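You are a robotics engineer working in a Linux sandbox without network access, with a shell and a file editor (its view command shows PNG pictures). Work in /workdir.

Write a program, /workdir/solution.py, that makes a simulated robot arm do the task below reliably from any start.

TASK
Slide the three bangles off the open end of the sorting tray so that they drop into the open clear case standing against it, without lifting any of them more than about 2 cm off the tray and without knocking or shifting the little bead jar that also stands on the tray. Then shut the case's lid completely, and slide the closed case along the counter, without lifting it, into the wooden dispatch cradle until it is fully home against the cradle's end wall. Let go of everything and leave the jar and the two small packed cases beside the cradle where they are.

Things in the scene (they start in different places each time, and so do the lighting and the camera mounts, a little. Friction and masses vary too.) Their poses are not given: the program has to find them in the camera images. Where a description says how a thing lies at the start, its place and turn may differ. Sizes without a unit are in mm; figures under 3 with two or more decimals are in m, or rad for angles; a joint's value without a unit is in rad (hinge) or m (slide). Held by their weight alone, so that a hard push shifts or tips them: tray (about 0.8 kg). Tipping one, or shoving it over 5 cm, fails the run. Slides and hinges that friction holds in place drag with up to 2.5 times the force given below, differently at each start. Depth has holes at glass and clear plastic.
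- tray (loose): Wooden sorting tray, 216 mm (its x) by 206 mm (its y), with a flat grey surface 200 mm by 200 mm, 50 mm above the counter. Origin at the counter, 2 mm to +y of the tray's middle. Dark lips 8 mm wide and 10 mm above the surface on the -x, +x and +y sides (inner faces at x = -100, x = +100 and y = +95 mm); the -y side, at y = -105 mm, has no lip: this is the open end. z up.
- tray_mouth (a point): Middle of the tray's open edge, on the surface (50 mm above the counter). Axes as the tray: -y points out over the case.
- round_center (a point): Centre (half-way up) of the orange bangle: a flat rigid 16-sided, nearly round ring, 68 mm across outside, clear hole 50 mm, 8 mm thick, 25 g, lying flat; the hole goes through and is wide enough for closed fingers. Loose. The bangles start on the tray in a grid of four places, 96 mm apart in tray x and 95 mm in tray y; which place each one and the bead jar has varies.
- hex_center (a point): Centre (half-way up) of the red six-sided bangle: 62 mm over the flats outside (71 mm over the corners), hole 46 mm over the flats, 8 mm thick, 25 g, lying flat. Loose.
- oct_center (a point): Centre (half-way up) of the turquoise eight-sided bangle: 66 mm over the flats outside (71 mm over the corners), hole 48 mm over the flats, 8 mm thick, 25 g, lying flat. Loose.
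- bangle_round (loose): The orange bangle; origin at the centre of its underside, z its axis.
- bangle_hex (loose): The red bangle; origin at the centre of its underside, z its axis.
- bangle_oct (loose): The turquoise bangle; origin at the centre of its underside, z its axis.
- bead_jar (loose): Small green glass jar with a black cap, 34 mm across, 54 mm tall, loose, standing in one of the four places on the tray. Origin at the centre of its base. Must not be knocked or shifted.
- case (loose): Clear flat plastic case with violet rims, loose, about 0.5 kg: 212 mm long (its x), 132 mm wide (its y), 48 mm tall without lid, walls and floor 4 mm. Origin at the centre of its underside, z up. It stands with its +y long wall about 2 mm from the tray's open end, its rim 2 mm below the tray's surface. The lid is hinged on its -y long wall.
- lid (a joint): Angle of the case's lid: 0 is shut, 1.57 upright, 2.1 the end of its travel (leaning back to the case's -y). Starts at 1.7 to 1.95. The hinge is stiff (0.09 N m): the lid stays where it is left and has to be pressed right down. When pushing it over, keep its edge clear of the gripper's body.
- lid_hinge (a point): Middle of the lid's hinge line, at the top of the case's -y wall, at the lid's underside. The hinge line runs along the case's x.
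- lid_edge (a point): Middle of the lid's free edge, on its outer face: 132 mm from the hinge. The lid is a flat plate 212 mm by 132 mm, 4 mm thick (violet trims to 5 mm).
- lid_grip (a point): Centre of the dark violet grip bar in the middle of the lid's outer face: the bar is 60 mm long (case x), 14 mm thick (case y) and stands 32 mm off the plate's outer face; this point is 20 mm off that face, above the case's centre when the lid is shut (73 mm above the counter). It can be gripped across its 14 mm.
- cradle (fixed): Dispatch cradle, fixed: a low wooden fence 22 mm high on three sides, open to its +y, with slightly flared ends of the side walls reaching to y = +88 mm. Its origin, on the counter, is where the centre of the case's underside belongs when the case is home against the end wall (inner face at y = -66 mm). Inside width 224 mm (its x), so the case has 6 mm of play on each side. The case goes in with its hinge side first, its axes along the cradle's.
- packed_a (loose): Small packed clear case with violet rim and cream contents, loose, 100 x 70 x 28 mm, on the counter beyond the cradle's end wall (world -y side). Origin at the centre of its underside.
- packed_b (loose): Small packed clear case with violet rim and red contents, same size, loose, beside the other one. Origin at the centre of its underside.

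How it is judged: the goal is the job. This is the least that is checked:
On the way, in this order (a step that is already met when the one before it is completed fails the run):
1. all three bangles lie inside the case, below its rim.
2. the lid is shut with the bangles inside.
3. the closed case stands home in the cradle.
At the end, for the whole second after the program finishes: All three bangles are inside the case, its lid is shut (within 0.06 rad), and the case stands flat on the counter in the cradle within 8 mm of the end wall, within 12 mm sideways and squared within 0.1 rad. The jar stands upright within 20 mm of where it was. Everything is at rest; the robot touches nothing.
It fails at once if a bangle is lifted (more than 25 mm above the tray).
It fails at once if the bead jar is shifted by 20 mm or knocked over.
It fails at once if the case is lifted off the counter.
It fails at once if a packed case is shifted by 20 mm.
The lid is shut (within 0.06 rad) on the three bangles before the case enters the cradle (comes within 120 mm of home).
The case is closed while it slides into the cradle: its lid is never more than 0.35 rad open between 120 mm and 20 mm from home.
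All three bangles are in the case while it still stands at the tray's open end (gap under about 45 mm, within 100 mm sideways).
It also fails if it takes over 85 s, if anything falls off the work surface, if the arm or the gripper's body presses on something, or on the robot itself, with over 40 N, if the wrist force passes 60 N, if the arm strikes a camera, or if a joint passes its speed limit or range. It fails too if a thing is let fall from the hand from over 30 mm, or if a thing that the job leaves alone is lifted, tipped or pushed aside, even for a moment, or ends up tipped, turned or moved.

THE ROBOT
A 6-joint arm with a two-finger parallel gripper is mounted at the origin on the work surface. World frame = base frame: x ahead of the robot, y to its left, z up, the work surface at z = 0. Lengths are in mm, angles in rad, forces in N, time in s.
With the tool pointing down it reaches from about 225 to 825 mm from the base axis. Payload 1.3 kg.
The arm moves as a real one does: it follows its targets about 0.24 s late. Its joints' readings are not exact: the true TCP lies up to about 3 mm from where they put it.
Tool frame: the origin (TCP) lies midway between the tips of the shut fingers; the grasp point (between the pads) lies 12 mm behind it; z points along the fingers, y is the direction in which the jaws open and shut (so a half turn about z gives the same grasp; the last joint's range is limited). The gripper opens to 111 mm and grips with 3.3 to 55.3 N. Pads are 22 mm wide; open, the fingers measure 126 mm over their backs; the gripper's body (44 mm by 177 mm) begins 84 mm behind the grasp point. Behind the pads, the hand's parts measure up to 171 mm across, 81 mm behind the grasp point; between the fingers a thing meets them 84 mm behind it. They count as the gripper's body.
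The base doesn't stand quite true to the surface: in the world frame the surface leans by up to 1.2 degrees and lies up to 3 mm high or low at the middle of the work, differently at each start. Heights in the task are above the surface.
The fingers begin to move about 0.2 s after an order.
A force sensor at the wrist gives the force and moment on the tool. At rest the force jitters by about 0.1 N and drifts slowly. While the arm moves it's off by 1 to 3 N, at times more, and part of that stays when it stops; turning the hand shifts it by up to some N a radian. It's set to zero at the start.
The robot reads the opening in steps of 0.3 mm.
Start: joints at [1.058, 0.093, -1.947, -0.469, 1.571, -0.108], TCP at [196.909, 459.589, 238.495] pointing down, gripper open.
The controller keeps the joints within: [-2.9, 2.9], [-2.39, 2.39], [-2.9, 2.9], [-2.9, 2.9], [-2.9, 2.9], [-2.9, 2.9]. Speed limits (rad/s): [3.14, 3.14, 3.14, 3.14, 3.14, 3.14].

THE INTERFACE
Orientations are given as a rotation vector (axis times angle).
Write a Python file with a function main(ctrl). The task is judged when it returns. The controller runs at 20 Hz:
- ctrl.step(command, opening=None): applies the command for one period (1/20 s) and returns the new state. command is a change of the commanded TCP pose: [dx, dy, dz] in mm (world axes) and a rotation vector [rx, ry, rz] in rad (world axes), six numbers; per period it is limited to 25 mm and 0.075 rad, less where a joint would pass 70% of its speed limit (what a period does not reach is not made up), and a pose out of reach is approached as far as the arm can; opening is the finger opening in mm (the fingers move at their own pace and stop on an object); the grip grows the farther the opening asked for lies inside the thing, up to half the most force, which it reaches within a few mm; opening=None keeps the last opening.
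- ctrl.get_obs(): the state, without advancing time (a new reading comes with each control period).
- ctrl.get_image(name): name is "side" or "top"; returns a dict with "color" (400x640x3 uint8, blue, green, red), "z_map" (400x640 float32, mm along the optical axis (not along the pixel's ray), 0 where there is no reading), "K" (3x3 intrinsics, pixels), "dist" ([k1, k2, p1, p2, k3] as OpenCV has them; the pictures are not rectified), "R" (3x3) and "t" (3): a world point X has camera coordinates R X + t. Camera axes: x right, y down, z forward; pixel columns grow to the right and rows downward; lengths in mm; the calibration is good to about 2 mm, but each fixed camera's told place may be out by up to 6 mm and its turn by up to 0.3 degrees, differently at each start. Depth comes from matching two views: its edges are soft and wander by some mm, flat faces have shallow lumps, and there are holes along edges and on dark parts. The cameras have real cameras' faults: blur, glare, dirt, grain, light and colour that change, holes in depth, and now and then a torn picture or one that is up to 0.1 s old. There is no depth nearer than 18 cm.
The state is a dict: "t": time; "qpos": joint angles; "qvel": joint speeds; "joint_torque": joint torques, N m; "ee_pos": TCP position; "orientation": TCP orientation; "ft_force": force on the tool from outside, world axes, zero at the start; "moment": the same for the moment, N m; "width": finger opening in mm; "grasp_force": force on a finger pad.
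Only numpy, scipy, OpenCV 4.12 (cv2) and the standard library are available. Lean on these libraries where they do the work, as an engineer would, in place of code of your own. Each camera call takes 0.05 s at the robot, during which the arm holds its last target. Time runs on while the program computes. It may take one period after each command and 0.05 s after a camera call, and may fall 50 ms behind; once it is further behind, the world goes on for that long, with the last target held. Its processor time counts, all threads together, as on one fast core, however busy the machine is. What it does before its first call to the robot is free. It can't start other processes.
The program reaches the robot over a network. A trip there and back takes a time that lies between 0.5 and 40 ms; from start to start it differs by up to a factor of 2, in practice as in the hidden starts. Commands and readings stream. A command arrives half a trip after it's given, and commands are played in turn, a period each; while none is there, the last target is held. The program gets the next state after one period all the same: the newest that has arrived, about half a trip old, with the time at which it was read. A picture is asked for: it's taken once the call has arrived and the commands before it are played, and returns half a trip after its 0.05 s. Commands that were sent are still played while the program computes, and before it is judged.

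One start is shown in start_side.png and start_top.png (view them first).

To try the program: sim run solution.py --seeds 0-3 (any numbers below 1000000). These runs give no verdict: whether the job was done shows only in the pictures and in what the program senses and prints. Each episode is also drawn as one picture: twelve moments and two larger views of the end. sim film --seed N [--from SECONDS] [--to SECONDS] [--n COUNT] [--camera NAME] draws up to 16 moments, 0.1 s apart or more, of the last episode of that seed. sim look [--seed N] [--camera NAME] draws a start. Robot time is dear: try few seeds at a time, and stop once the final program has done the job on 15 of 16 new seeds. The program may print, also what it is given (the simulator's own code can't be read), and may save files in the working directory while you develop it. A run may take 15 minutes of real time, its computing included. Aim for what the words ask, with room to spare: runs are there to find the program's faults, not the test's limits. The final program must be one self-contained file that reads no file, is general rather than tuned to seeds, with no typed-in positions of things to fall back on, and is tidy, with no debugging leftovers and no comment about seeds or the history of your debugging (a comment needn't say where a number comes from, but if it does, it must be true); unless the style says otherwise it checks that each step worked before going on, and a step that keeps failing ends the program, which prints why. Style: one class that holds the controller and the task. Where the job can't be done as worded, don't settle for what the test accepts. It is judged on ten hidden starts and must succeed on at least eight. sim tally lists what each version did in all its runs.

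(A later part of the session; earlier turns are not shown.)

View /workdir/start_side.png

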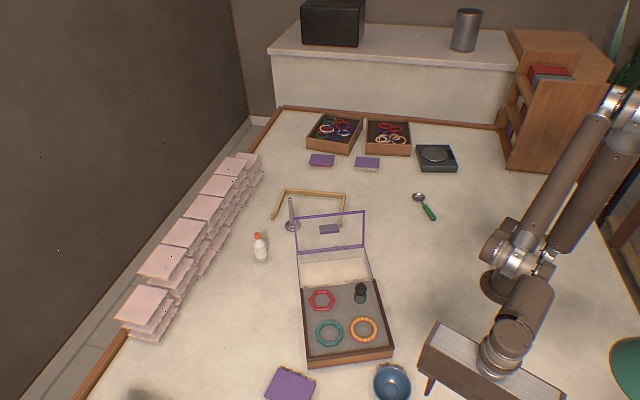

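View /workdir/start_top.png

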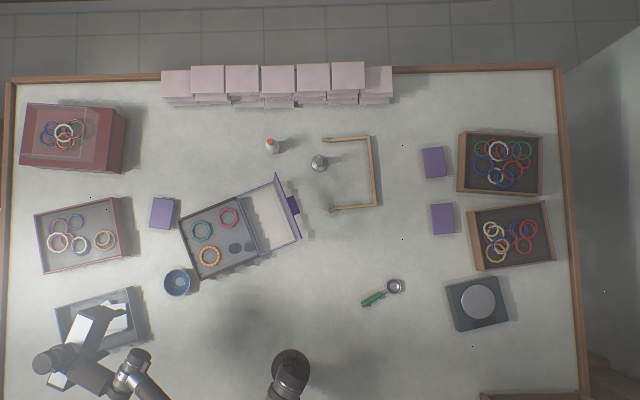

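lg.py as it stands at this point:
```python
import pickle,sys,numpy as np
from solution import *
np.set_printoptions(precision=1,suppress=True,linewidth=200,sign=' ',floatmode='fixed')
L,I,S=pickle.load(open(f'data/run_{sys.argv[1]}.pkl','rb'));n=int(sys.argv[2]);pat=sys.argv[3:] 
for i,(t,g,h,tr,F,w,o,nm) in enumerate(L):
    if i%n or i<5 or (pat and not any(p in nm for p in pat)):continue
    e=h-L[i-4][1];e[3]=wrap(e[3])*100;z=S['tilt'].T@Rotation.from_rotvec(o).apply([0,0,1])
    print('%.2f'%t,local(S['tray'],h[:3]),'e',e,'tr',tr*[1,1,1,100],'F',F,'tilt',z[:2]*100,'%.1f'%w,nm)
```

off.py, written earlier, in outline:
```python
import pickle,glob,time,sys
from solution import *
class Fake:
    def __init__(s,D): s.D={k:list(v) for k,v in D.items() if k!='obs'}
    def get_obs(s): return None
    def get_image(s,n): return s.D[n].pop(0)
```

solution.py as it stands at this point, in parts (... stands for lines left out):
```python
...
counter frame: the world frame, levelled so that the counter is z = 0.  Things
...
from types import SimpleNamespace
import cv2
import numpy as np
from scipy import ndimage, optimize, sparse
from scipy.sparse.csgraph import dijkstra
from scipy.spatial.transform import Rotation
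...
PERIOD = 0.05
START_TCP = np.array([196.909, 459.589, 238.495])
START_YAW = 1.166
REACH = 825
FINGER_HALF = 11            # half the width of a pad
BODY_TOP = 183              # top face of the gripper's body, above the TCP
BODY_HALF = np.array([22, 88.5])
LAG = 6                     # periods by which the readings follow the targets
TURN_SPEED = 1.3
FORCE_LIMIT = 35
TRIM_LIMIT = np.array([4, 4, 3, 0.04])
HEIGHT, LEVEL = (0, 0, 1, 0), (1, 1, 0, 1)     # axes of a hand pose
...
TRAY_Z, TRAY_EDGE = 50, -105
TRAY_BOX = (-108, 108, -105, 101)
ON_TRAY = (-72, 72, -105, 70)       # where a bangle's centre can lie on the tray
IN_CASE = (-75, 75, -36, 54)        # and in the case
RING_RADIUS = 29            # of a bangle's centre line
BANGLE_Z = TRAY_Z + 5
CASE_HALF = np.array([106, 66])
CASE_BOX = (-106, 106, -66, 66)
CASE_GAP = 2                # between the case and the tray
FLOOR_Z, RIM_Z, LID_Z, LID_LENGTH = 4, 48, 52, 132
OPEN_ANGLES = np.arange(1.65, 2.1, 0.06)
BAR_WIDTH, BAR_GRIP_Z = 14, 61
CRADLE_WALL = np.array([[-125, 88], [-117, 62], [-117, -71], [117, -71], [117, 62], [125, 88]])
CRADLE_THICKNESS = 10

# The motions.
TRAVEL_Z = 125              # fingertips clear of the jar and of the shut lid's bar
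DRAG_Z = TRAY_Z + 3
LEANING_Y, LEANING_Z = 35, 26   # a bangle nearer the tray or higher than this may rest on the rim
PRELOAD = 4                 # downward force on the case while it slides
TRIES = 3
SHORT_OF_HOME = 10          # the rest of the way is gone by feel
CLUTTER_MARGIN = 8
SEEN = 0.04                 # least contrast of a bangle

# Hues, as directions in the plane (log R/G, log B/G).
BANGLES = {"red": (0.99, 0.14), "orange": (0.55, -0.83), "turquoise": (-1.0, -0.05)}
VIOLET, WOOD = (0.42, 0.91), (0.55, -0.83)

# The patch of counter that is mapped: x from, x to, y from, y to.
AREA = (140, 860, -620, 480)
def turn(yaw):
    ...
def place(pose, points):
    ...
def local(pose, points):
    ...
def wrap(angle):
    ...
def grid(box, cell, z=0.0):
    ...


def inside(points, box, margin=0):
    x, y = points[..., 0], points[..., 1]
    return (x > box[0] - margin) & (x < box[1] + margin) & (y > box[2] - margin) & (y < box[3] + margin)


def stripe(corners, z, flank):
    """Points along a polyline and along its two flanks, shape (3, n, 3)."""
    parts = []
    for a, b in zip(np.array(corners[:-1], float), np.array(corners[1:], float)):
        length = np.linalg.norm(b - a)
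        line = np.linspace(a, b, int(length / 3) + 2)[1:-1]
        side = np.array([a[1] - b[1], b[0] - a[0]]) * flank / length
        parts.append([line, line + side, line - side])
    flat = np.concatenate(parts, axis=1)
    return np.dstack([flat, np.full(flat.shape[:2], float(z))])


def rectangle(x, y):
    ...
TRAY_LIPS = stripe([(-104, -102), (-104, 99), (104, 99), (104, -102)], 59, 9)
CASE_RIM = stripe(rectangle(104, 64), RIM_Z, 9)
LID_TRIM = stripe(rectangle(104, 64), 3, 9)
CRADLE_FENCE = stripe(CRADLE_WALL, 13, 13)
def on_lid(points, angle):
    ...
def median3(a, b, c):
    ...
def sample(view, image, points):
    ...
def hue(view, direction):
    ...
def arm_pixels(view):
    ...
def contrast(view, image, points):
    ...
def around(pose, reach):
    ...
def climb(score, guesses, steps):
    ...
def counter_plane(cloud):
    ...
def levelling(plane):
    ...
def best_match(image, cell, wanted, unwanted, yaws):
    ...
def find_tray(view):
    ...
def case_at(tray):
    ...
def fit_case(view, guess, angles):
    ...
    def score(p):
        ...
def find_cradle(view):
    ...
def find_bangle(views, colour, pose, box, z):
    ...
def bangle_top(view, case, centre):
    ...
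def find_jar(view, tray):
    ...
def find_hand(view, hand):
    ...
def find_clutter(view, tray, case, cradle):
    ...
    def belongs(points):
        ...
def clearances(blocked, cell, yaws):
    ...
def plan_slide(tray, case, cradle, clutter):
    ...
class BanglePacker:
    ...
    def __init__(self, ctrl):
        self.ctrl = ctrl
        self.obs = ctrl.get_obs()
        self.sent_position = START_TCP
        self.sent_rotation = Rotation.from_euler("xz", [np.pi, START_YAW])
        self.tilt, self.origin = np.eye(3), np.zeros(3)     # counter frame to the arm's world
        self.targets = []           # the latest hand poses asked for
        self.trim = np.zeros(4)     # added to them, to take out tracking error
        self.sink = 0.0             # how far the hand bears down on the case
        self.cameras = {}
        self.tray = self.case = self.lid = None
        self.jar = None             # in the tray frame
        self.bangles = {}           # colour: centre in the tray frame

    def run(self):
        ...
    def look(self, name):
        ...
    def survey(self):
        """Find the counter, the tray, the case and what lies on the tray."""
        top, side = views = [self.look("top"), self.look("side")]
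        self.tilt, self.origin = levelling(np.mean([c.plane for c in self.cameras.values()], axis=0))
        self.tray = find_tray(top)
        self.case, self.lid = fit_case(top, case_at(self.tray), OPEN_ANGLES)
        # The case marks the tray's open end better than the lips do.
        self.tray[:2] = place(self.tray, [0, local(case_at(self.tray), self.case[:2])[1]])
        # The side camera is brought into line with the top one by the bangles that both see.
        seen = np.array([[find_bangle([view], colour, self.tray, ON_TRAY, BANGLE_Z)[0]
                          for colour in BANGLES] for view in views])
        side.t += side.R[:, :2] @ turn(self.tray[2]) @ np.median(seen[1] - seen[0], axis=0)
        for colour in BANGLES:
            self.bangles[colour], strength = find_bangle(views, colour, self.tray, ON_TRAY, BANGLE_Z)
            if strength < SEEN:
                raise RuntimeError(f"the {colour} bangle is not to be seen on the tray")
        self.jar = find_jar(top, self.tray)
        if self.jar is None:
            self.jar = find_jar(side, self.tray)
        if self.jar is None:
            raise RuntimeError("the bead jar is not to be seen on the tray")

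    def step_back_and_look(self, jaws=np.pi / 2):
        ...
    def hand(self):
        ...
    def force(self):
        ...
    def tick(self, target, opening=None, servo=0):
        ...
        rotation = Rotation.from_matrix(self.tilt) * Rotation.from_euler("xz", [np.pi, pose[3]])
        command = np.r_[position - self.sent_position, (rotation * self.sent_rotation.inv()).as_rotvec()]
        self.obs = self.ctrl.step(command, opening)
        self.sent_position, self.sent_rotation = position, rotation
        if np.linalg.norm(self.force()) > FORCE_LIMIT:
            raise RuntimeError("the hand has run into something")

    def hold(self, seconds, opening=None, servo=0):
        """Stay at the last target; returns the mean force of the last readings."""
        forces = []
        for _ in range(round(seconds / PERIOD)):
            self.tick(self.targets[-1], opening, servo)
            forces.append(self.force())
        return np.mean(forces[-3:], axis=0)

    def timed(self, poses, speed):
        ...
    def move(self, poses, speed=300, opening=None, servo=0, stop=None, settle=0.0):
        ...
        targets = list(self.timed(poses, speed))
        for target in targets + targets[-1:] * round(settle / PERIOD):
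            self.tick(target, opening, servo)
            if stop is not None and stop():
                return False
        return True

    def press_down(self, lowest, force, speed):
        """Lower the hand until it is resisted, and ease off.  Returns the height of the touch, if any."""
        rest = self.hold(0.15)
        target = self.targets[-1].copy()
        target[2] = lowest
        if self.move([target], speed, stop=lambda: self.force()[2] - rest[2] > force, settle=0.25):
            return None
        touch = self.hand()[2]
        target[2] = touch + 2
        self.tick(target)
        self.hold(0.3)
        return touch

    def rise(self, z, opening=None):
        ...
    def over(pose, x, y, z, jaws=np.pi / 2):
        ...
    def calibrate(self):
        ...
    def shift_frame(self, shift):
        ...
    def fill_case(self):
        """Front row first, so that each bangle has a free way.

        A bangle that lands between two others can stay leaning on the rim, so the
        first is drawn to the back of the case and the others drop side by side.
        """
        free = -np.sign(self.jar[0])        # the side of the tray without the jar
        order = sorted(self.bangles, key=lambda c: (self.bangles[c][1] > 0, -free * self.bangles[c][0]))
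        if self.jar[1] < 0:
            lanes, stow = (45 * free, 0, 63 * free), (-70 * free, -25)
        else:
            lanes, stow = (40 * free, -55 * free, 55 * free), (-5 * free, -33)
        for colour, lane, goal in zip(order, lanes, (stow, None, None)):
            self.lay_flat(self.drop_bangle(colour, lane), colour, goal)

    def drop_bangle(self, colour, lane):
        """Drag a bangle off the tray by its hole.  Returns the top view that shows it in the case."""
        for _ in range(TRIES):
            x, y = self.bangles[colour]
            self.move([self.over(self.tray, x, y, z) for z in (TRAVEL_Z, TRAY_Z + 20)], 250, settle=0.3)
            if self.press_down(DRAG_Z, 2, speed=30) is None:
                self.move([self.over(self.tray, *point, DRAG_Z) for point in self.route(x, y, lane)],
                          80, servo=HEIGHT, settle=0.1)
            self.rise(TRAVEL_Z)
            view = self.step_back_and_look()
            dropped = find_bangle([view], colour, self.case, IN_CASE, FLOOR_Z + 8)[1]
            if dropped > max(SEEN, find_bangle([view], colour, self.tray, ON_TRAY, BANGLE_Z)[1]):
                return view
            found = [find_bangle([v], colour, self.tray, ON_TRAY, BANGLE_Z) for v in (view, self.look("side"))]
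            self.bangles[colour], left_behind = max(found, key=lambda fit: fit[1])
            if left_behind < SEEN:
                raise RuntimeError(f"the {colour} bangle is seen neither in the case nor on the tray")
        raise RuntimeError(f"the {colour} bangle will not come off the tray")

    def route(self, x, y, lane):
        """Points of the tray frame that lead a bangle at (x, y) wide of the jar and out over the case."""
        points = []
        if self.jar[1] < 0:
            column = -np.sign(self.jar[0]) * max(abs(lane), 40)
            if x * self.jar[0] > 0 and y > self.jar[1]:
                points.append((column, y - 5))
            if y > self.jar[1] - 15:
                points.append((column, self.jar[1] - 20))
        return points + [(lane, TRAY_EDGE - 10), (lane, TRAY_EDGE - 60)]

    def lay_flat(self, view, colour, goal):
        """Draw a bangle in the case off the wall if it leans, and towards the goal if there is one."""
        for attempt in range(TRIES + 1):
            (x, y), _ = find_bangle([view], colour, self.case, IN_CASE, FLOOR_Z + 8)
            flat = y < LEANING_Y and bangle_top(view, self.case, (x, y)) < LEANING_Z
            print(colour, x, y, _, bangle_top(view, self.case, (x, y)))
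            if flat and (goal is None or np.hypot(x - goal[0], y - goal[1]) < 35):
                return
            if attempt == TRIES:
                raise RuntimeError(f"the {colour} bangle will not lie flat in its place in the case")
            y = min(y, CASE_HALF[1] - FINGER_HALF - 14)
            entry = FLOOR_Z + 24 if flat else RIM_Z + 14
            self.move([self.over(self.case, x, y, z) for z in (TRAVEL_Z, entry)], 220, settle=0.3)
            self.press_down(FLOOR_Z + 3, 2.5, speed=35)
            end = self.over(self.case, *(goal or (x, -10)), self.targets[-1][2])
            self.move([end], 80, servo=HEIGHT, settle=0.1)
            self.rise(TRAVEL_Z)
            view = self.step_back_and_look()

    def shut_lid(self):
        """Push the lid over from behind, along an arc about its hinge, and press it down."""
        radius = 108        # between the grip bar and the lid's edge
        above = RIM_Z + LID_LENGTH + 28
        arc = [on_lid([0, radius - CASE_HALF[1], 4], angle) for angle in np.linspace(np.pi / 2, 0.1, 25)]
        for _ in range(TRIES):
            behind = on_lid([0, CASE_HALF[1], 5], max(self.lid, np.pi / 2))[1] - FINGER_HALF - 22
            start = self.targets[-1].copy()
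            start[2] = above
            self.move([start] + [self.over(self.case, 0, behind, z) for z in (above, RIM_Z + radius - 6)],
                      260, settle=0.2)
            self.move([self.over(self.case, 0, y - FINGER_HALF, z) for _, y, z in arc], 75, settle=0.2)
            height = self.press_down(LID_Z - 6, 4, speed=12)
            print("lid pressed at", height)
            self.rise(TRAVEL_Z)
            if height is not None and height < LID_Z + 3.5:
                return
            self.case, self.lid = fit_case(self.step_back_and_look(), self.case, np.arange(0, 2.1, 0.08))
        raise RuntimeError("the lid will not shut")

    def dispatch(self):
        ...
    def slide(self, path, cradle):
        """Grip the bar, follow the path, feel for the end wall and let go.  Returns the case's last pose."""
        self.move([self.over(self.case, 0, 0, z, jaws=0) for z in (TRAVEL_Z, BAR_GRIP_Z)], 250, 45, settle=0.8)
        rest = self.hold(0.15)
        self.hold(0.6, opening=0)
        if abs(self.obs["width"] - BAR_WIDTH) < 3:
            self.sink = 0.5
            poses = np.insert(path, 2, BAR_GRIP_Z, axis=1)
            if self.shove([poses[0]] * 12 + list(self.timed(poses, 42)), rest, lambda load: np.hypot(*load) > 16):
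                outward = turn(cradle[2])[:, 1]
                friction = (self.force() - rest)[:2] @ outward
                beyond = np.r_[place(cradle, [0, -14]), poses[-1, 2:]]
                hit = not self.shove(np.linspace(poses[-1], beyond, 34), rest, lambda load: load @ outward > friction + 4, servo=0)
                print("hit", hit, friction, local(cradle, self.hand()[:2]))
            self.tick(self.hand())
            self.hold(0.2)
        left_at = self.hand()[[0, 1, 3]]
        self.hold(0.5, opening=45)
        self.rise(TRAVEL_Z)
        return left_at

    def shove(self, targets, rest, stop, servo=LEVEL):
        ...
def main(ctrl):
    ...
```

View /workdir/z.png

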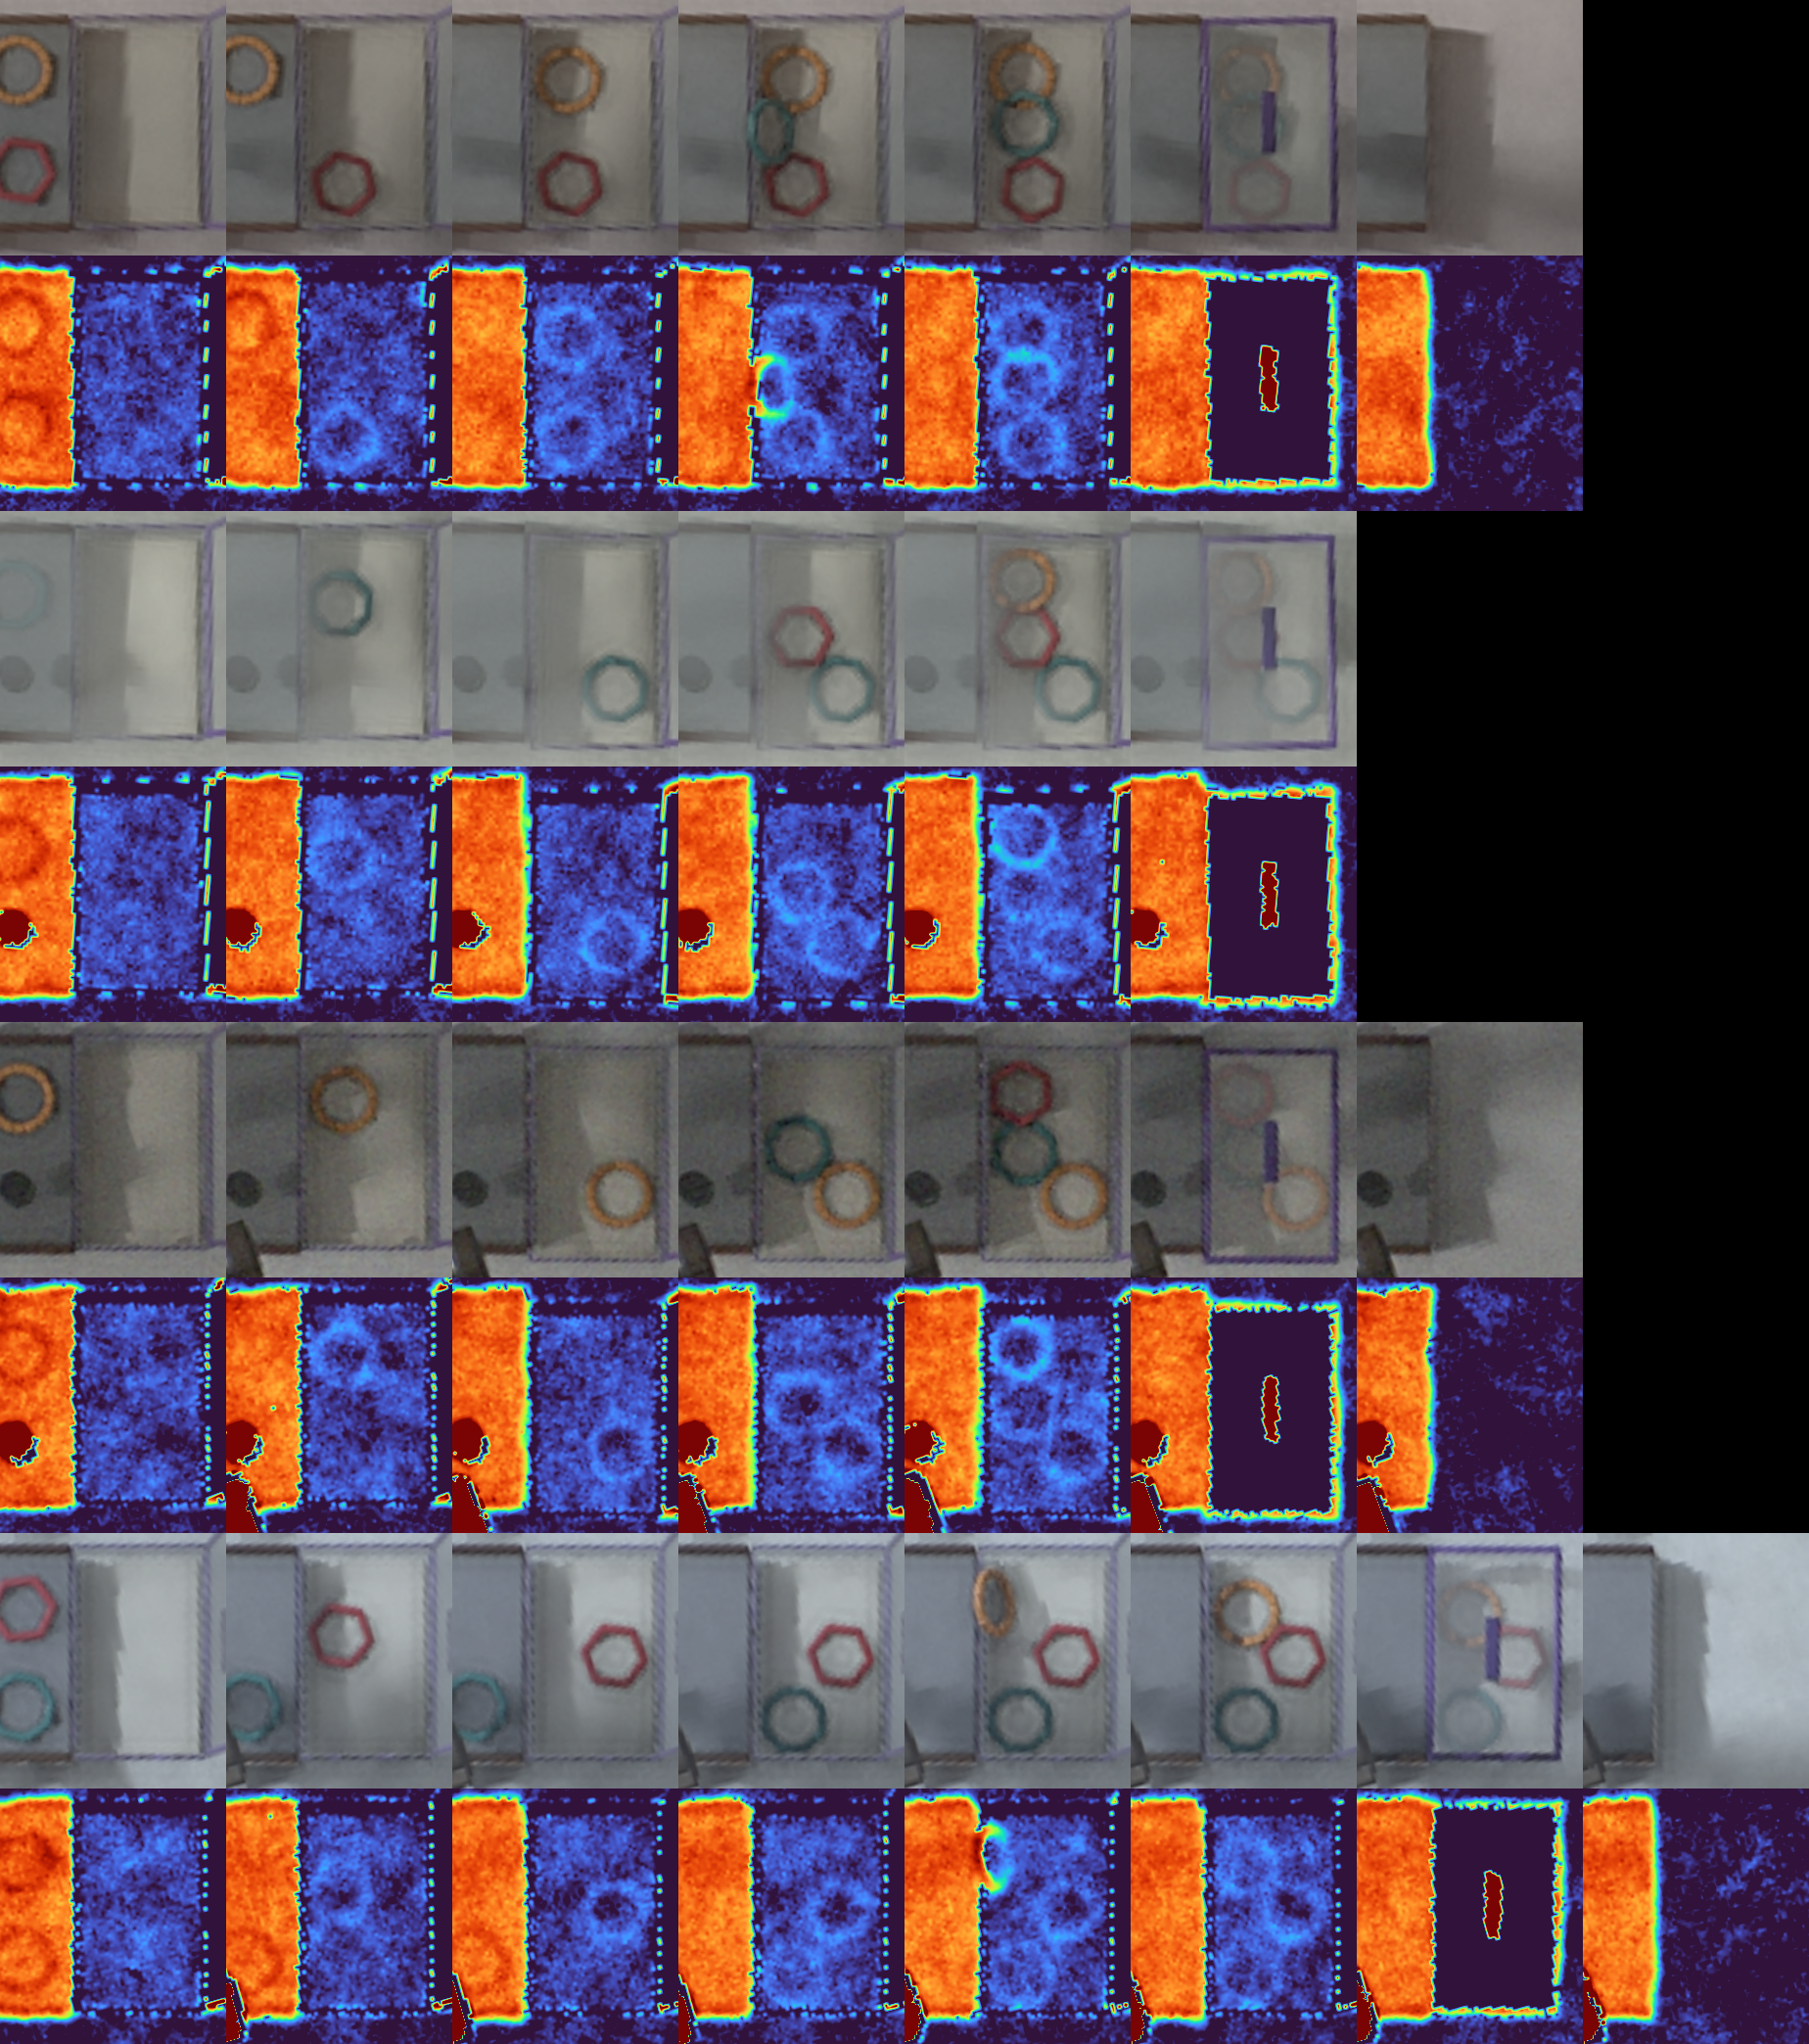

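```bash
cd /workdir; python3 lg.py 625_22 2 lay_flat/move lay_flat/press| cut -c1-130 | awk '$0~/ [0-9]\.[0-9]\] e/'; cat > fr.py <<'E'
from off import *
for f in sorted(glob.glob('data/run_*')):
  L,I,S=pickle.load(open(f,'rb'))
  p=BanglePacker(Fake({n:[im for k,m,im in I if m==n] for n in('top','side')}));print(f)
  for k,n,im in I[::3]:
    v=p.look(n)
    if n=='top' and (k==0 or 'fill' in L[k-1][-1]):
        c,a=fit_case(v,case_at(S['tray']),OPEN_ANGLES)
        print('  case',np.array([find_bangle([v],col,c,IN_CASE,12)[1] for col in BANGLES])*100,'tray',np.array([find_bangle([v],col,S['tray'],ON_TRAY,55)[1] for col in BANGLES])*100,local(S['tray'],c[:2]),round(a,2))
E
python3 fr.py
```

```text
17.82 [  52.4 -150.4    9.9] e [-0.2 -0.2  1.3  0.0] tr [ 0.0  0.0  0.0  0.0] F [ 0.3 -0.2 -0.0] tilt [-0.1  0.0] 0.3 fill_case/la
17.92 [  52.4 -150.4    8.3] e [-0.2 -0.2  1.3  0.0] tr [ 0.0  0.0  0.0  0.0] F [-0.2 -0.3  0.3] tilt [-0.0  0.0] 0.3 fill_case/la
18.02 [  52.5 -150.5    7.6] e [-0.1 -0.3  0.6  0.0] tr [ 0.0  0.0 -0.1  0.0] F [-0.2 -0.2  0.4] tilt [-0.0 -0.0] 0.3 fill_case/la
18.12 [  52.6 -150.5    7.2] e [-0.0 -0.3  0.2  0.0] tr [ 0.0  0.0 -0.1  0.0] F [ 0.3 -0.1  0.3] tilt [ 0.0 -0.0] 0.3 fill_case/la
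18.22 [  51.7 -150.5    6.7] e [-0.9 -0.0 -0.3  0.0] tr [ 0.0  0.0 -0.2  0.0] F [ 0.5  0.0  0.7] tilt [ 0.0 -0.0] 0.3 fill_case/la
18.32 [  47.9 -150.6    4.2] e [-0.5  1.2 -2.8  0.0] tr [ 0.0  0.0 -0.0  0.0] F [ 1.7 -0.2  2.7] tilt [-0.0  0.3] 0.3 fill_case/la
18.42 [  43.2 -151.0    4.3] e [ 2.8  2.9 -2.7  0.0] tr [ 0.0  0.0  0.4  0.0] F [ 2.1 -0.1  2.3] tilt [ 0.3  1.2] 0.3 fill_case/la
18.52 [  35.1 -154.6    4.4] e [ 1.9  2.6 -2.6  0.1] tr [ 0.0  0.0  0.8  0.0] F [ 1.4  1.0  0.5] tilt [-0.2  0.9] 0.3 fill_case/la
18.62 [  26.6 -159.1    4.6] e [ 0.4  1.5 -2.4 -0.0] tr [ 0.0  0.0  1.3  0.0] F [-0.4 -0.2 -0.1] tilt [-0.7  0.6] 0.3 fill_case/la
18.72 [  20.0 -162.6    6.2] e [ 0.9  0.9 -0.8 -0.0] tr [ 0.0  0.0  1.6  0.0] F [ 0.3  0.2 -0.1] tilt [-0.5  0.4] 0.3 fill_case/la
18.82 [  13.6 -165.8    8.0] e [ 1.8  0.5  1.0 -0.1] tr [ 0.0  0.0  1.6  0.0] F [ 0.4  0.2  0.2] tilt [-0.2  0.2] 0.3 fill_case/la
18.92 [   6.7 -168.9    8.5] e [ 2.2  0.2  1.5 -0.0] tr [ 0.0  0.0  1.5  0.0] F [ 0.1  0.1  0.1] tilt [-0.1  0.1] 0.3 fill_case/la
19.02 [  -0.4 -171.9    8.4] e [ 2.4  0.1  1.4 -0.0] tr [ 0.0  0.0  1.2  0.0] F [ 0.2  0.1 -0.3] tilt [-0.0  0.1] 0.3 fill_case/la
19.12 [  -7.7 -174.9    8.0] e [ 2.5  0.1  1.0 -0.0] tr [ 0.0  0.0  1.0  0.0] F [ 0.4 -0.2  0.4] tilt [-0.0  0.0] 0.3 fill_case/la
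19.22 [ -15.0 -178.0    7.7] e [ 2.6  0.1  0.7 -0.0] tr [ 0.0  0.0  0.8  0.0] F [ 0.1 -0.2  0.1] tilt [ 0.0  0.0] 0.3 fill_case/la
19.32 [ -22.3 -181.0    7.6] e [ 2.6  0.1  0.6 -0.0] tr [ 0.0  0.0  0.7  0.0] F [ 0.3  0.0  0.3] tilt [ 0.0  0.0] 0.3 fill_case/la
19.42 [ -29.6 -184.0    7.6] e [ 2.7  0.0  0.6 -0.0] tr [ 0.0  0.0  0.6  0.0] F [ 0.1  0.0 -0.3] tilt [ 0.0 -0.0] 0.3 fill_case/la
19.52 [ -36.9 -187.1    7.5] e [ 2.6  0.0  0.5 -0.0] tr [ 0.0  0.0  0.5  0.0] F [ 0.3 -0.2  0.1] tilt [ 0.0 -0.0] 0.3 fill_case/la
19.62 [ -44.3 -190.1    7.5] e [ 2.6  0.0  0.5  0.0] tr [ 0.0  0.0  0.5  0.0] F [-0.2 -0.4  0.0] tilt [ 0.0 -0.0] 0.3 fill_case/la
19.72 [ -51.6 -193.1    7.4] e [ 2.7  0.0  0.4 -0.0] tr [ 0.0  0.0  0.4  0.0] F [ 0.2 -0.6  0.3] tilt [ 0.0 -0.0] 0.3 fill_case/la
19.82 [ -58.1 -195.8    7.3] e [ 3.6  0.1  0.3 -0.0] tr [ 0.0  0.0  0.3  0.0] F [-0.0 -0.1  0.2] tilt [-0.0 -0.0] 0.3 fill_case/la
data/run_439_196.pkl
  case [0.71 2.14 1.1 ] tray [48.46 39.13 24.64] [   2.53 -169.49] 1.82
  case [44.72 32.04 20.8 ] tray [6.67 5.83 3.32] [   2.6  -170.01] 1.82
data/run_453_108.pkl
  case [1.04 1.99 2.07] tray [51.71 38.74 18.76] [   3.68 -172.99] 1.82
  case [44.71  2.49  2.03] tray [ 8.28 39.28 25.43] [   3.92 -172.24] 1.83
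  case [44.46 34.05  2.14] tray [ 8.2   4.73 25.56] [   3.87 -172.12] 1.83
  case [40.45 31.13  8.49] tray [7.92 5.74 4.66] [   3.89 -172.44] 1.83
  case [42.99 29.68 22.15] tray [3.46 6.23 3.91] [   3.77 -171.87] 1.83
data/run_469_244.pkl
  case [1.05 1.9  1.1 ] tray [45.59 38.48 26.63] [   4.07 -173.05] 1.81
  case [ 3.88 31.3   1.6 ] tray [38.42  5.47 20.15] [   3.97 -170.77] 1.83
  case [45.01 31.34  1.83] tray [ 6.72  5.32 18.69] [   3.86 -170.29] 1.83
  case [45.53 31.7   2.01] tray [ 4.9   5.34 16.32] [   3.44 -169.34] 1.84
  case [46.47 32.82 25.41] tray [4.1  5.54 2.51] [   3.81 -171.52] 1.82
data/run_572_6.pkl
  case [1.12 2.02 1.27] tray [50.32 40.73 32.64] [  -0.86 -172.85] 1.81
  case [ 2.12  2.39 27.94] tray [29.11  9.09  3.74] [  -1.21 -172.92] 1.81
  case [46.21  2.27 29.12] tray [ 7.86 10.2   4.32] [  -1.12 -172.98] 1.81
  case [46.13  2.4  27.76] tray [ 2.91 11.49  3.77] [  -1.18 -172.89] 1.81
  case [47.62 37.16 26.44] tray [2.63 5.48 3.58] [  -1.21 -173.2 ] 1.81
data/run_573_47.pkl
  case [0.66 1.73 1.1 ] tray [31.01 27.86  5.04] [   4.46 -173.  ] 1.94
  case [ 1.45  1.98 11.61] tray [31.25 28.42  3.11] [   4.47 -172.56] 1.94
  case [ 1.34  2.04 14.63] tray [30.39 28.61  3.12] [  -5.58 -177.1 ] 1.94
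  case [26.04  2.28 14.91] tray [ 8.27 28.69  3.14] [  -5.56 -177.15] 1.94
  case [25.73 17.51 15.41] tray [2.32 1.79 1.75] [  -5.55 -177.11] 1.94
data/run_625_22.pkl
  case [1.1  2.32 2.03] tray [52.3  43.16 31.98] [   4.68 -173.21] 1.82
  case [ 2.32 34.95  1.37] tray [34.42  5.78 31.96] [   4.5  -173.21] 1.82
  case [ 1.45 36.86  1.85] tray [34.2   3.57 30.18] [  -7.42 -176.31] 1.83
  case [ 2.33 37.43 29.43] tray [35.34  2.93  4.23] [  -7.57 -176.02] 1.83
  case [45.63 38.41 27.1 ] tray [6.41 3.32 3.93] [  -7.68 -176.29] 1.83
data/run_652_80.pkl
  case [0.79 2.   1.47] tray [48.56 33.42 26.38] [   6.8  -173.08] 1.76
  case [41.7   2.63  1.84] tray [ 6.56 33.44 22.16] [   6.88 -173.3 ] 1.76
  case [45.46  2.79  1.82] tray [ 5.53 33.76 22.58] [   5.38 -175.47] 1.76
  case [45.8   2.79 18.72] tray [ 5.19 33.36  3.04] [   5.46 -175.45] 1.75
  case [45.45 12.25 18.48] tray [2.27 5.06 2.8 ] [   5.49 -176.12] 1.75
  case [45.9  27.71 18.55] tray [2.27 3.71 2.92] [   5.53 -175.61] 1.75
```

```bash
cd /workdir; python3 - <<'E'
s=open('solution.py').read()
def between(a,b,new):
    global s
    i=s.index(a);j=s.index(b,i);s=s[:i]+new+s[j:]
def rep(a,b):
    global s
    assert a in s,a
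    s=s.replace(a,b)
between("    def timed","    def press_down",'''    def timed(self, poses, speed, ease=1):
        """Targets, one a period, from the last target along the poses.  ease: periods to gather speed."""
        poses = np.vstack([self.targets[-1], poses])
        lengths = np.linalg.norm(np.diff(poses, axis=0) * [1, 1, 1, max(speed / TURN_SPEED, 100)], axis=1)
        along = np.r_[0, np.cumsum(lengths + 1e-9)]
        marks = smooth(np.linspace(0, along[-1], int(along[-1] / (speed * PERIOD)) + 2), ease)
        targets = np.transpose([np.interp(marks, along, column) for column in poses.T])
        return smooth(targets, 7 if speed > 120 else 3)[1:]

    def move(self, poses, speed=300, opening=None, stop=None, settle=0.0):
        """Follow the poses.  Returns False if stop() ended the move early."""
        targets = list(self.timed(poses, speed))
        for target in targets + targets[-1:] * round(settle / PERIOD):
            self.tick(target, opening)
            if stop is not None and stop():
                return False
        return True

    def drag(self, pose, points, z):
        """Draw the fingers at a height along points of a thing's frame, then lift them.

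        The arm dips as it sets off, so it starts gently and sinks to the height on the way.
        """
        targets = self.timed([self.over(pose, x, y, z) for x, y in points], 80, ease=11)
        targets[:, 2] = np.interp(np.arange(len(targets)), [7, 13], [self.targets[-1][2], z])
        for target in targets:
            self.tick(target, servo=HEIGHT)
        self.rise(TRAVEL_Z)

''')
rep('''def stripe(''','''def smooth(rows, width):
    """Running mean over an odd number of rows, which keeps the first and the last row."""
    ends = width // 2
    padded = np.concatenate([rows[:1]] * ends + [rows] + [rows[-1:]] * ends)
    return ndimage.uniform_filter1d(padded, width, axis=0, mode="nearest")


def stripe(''')
rep('''    def hold(self, seconds, opening=None, servo=0):''','''    def hold(self, seconds, opening=None):''')
rep("self.tick(self.targets[-1], opening, servo)","self.tick(self.targets[-1], opening)")
rep("DRAG_Z = TRAY_Z + 3\n","ENTRY_GAP, DRAG_GAP = 5.5, 3.5      # under the fingertips in a bangle's hole: at first, and while dragging\n")
rep("SEEN = 0.04                 # least contrast of a bangle\n","")
rep("PRELOAD = 4 ","PRELOAD = 5 ")
rep('''            self.bangles[colour], strength = find_bangle(views, colour, self.tray, ON_TRAY, BANGLE_Z)
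            if strength < SEEN:''','''            self.bangles[colour], self.vividness[colour] = find_bangle(views, colour, self.tray, ON_TRAY, BANGLE_Z)
            if self.vividness[colour] < 0.06:''')
rep("        self.bangles = {}           # colour: centre in the tray frame\n","        self.bangles = {}           # colour: centre in the tray frame\n        self.vividness = {}         # colour: contrast of the bangle at the start\n")
between("    def drop_bangle","    def route",'''    def drop_bangle(self, colour, lane):
        """Drag a bangle off the tray by its hole.  Returns the top view that shows it in the case."""
        # A bangle on the tray looks much as it did; one that leans in the case looks fainter.
        plain, faint = max(0.6 * self.vividness[colour], 0.08), max(0.18 * self.vividness[colour], 0.035)
        for _ in range(TRIES):
            x, y = self.bangles[colour]
            self.move([self.over(self.tray, x, y, z) for z in (TRAVEL_Z, TRAY_Z + 20)], 250, settle=0.3)
            if self.press_down(TRAY_Z + ENTRY_GAP, 2, speed=30) is None:
                self.drag(self.tray, self.route(x, y, lane), TRAY_Z + DRAG_GAP)
            else:
                self.rise(TRAVEL_Z)
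            view = self.inspect_case()
            centre, on_tray = find_bangle([view], colour, self.tray, ON_TRAY, BANGLE_Z)
            if on_tray < plain:
                if find_bangle([view], colour, self.case, IN_CASE, FLOOR_Z + 8)[1] > faint:
                    return view
                centre, on_tray = find_bangle([self.look("side")], colour, self.tray, ON_TRAY, BANGLE_Z)
            if on_tray < plain:
                raise RuntimeError(f"the {colour} bangle is seen neither in the case nor on the tray")
            self.bangles[colour] = centre
        raise RuntimeError(f"the {colour} bangle will not come off the tray")

''')
rep('''        points = []
        if self.jar[1] < 0:
            column''','''        lane = np.clip(lane + local(self.tray, self.case[:2])[0], -64, 64)
        points = []
        if self.jar[1] < 0:
            column''')
rep("(lane, TRAY_EDGE - 60)]","(lane, TRAY_EDGE - 65)]")
rep('''out over the case."""''','''out over the case.

        The lane is the x, in the case frame, at which it is to drop.
        """''')
between("            entry = FLOOR_Z","    def shut_lid",'''            clear = FLOOR_Z + 24 if flat else RIM_Z + 24
            self.move([self.over(self.case, x, y, z) for z in (TRAVEL_Z, clear)], 220, settle=0.3)
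            touch = self.press_down(FLOOR_Z + ENTRY_GAP, 2.5, speed=35)
            self.drag(self.case, [goal or (x, -12)], FLOOR_Z + DRAG_GAP if touch is None else touch + 2)
            view = self.inspect_case()

''')
rep('''    # Motion.
''','''    def inspect_case(self):
        """The top view of the open case, whose pose is brought up to date."""
        view = self.step_back_and_look()
        self.case, _ = fit_case(view, self.case, [self.lid])
        return view

    # Motion.
''')
rep("(-70 * free, -25)","(-68 * free, -24)")
import re
s=re.sub(r'\n +print\((colour|"lid pressed|"in cradle|"hit).*','',s)
rep("                hit = not self.shove(","                self.shove(")
open('solution.py','w').write(s)
E
python3 - <<'E'
w=open('/workdir/wrap.txt').read()
w=w.replace("    try: _main(C())","""    fc=fit_case;bt=bangle_top;pd=cls.press_down;fcr=find_cradle;CR=[]
    def fc2(v,g,a):
        r=fc(v,g,a);print('case',local(CR[0] if CR else P[0].tray,r[0][:2]).round(1),end='; ');return r
    def bt2(v,c,x):
        r=bt(v,c,x);print('ring',np.round(x),round(float(r)),end='; ');return r
    def pd2(s,*a,**k):
        r=pd(s,*a,**k)
        if r is not None:print('touch',round(r,1),end='; ')
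        return r
    def fcr2(v): CR.append(fcr(v));return CR[0]
    globals().update(fit_case=fc2,bangle_top=bt2,find_cradle=fcr2);cls.press_down=pd2
    try: _main(C())""")
open('/workdir/wrap.txt','w').write(w)
E
cat solution.py wrap.txt > dev.py; sim run dev.py --seeds 2,8,14,22; sim tally | tail -2
```

```text
seed 2: ran (65.89 s, 0.77 s of it while the program computed)
  peaks (forces smoothed over 0.04 s; joint_speed as a share of its limit): {'wrist_N': 15.24, 'joint_speed': 0.44}
  printed:
    case [   4.7 -169.5]; touch 53.6; case [   4.6 -173. ]; ring [57. 22.] 12; case [   4.2 -172.6]; ring [-48. -26.] 12; case [   4.1 -172.7]; ring [10. 26.] 12; case [   4.  -172.7]; ring [69. 20.] 16; touch 52.8; case [103.7 220.5]; case [-0.3 -0.9]; Done: the case is filled, shut and home in the cradle.
    log 625_22 origin [-4.7 -3.1 -5.3] jar [-43.20680175 -51.41393403]
seed 8: ran (67.99 s, 0.82 s of it while the program computed)
  peaks (forces smoothed over 0.04 s; joint_speed as a share of its limit): {'wrist_N': 13.95, 'joint_speed': 0.45}
  printed:
    case [   2.7 -168.5]; touch 51.7; case [   3.1 -173.2]; ring [-48.  30.] 12; case [   3.  -173.2]; ring [ 52. -24.] 13; case [   3.  -173.1]; ring [ 0. 26.] 13; case [   3.  -173.2]; ring [-66.  28.] 15; touch 52.3; case [-51.5 372.9]; case [-0.9  0.1]; Done: the case is filled, shut and home in the cradle.
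    log 448_253 origin [-2.5  2.7  2.6] jar [ 44.28350973 -55.78594722]
seed 14: ran (67.03 s, 0.85 s of it while the program computed)
  peaks (forces smoothed over 0.04 s; joint_speed as a share of its limit): {'wrist_N': 15.76, 'joint_speed': 0.44}
  printed:
    case [   3.  -169.5]; touch 51.6; case [   3. -173.]; ring [-45.  28.] 13; case [   2.9 -173. ]; ring [ 54. -22.] 15; case [   2.8 -173.1]; ring [-6. 26.] 13; case [   3.3 -173.2]; ring [-70.  27.] 14; touch 52.4; case [142.4 231. ]; case [1.2 0.1]; Done: the case is filled, shut and home in the cradle.
    log 644_40 origin [ 4.5 -4.9 -8.6] jar [ 49.0920999  -55.54882372]
seed 22: ran (65.71 s, 0.8 s of it while the program computed)
  peaks (forces smoothed over 0.04 s; joint_speed as a share of its limit): {'wrist_N': 14.87, 'joint_speed': 0.45}
  printed:
    case [  -2.1 -170.7]; touch 52.4; case [  -2.2 -173. ]; ring [-45.  28.] 13; case [  -2.2 -173. ]; ring [ 51. -22.] 14; case [  -2.2 -173. ]; ring [-9. 24.] 14; case [  -2.2 -173. ]; ring [-66.  32.] 16; touch 52.7; case [ 78.4 242.7]; case [-0.4  0.6]; Done: the case is filled, shut and home in the cradle.
    log 611_59 origin [0.3 2.8 0.4] jar [ 43.85648537 -53.53700106]
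seed 2 drawn, picture: /workdir/pics/film_18_2.png
seed 8 drawn, picture: /workdir/pics/film_18_8.png
seed 14 drawn, picture: /workdir/pics/film_18_14.png
seed 22 drawn, picture: /workdir/pics/film_18_22.png
4 run
version 7, dev.py: 4 runs, on seeds 2,8,14,22; peak wrist force 16 N, highest fall 9 mm, largest shift of a thing to be left alone 1 mm
The program as it stands hasn't run.
```

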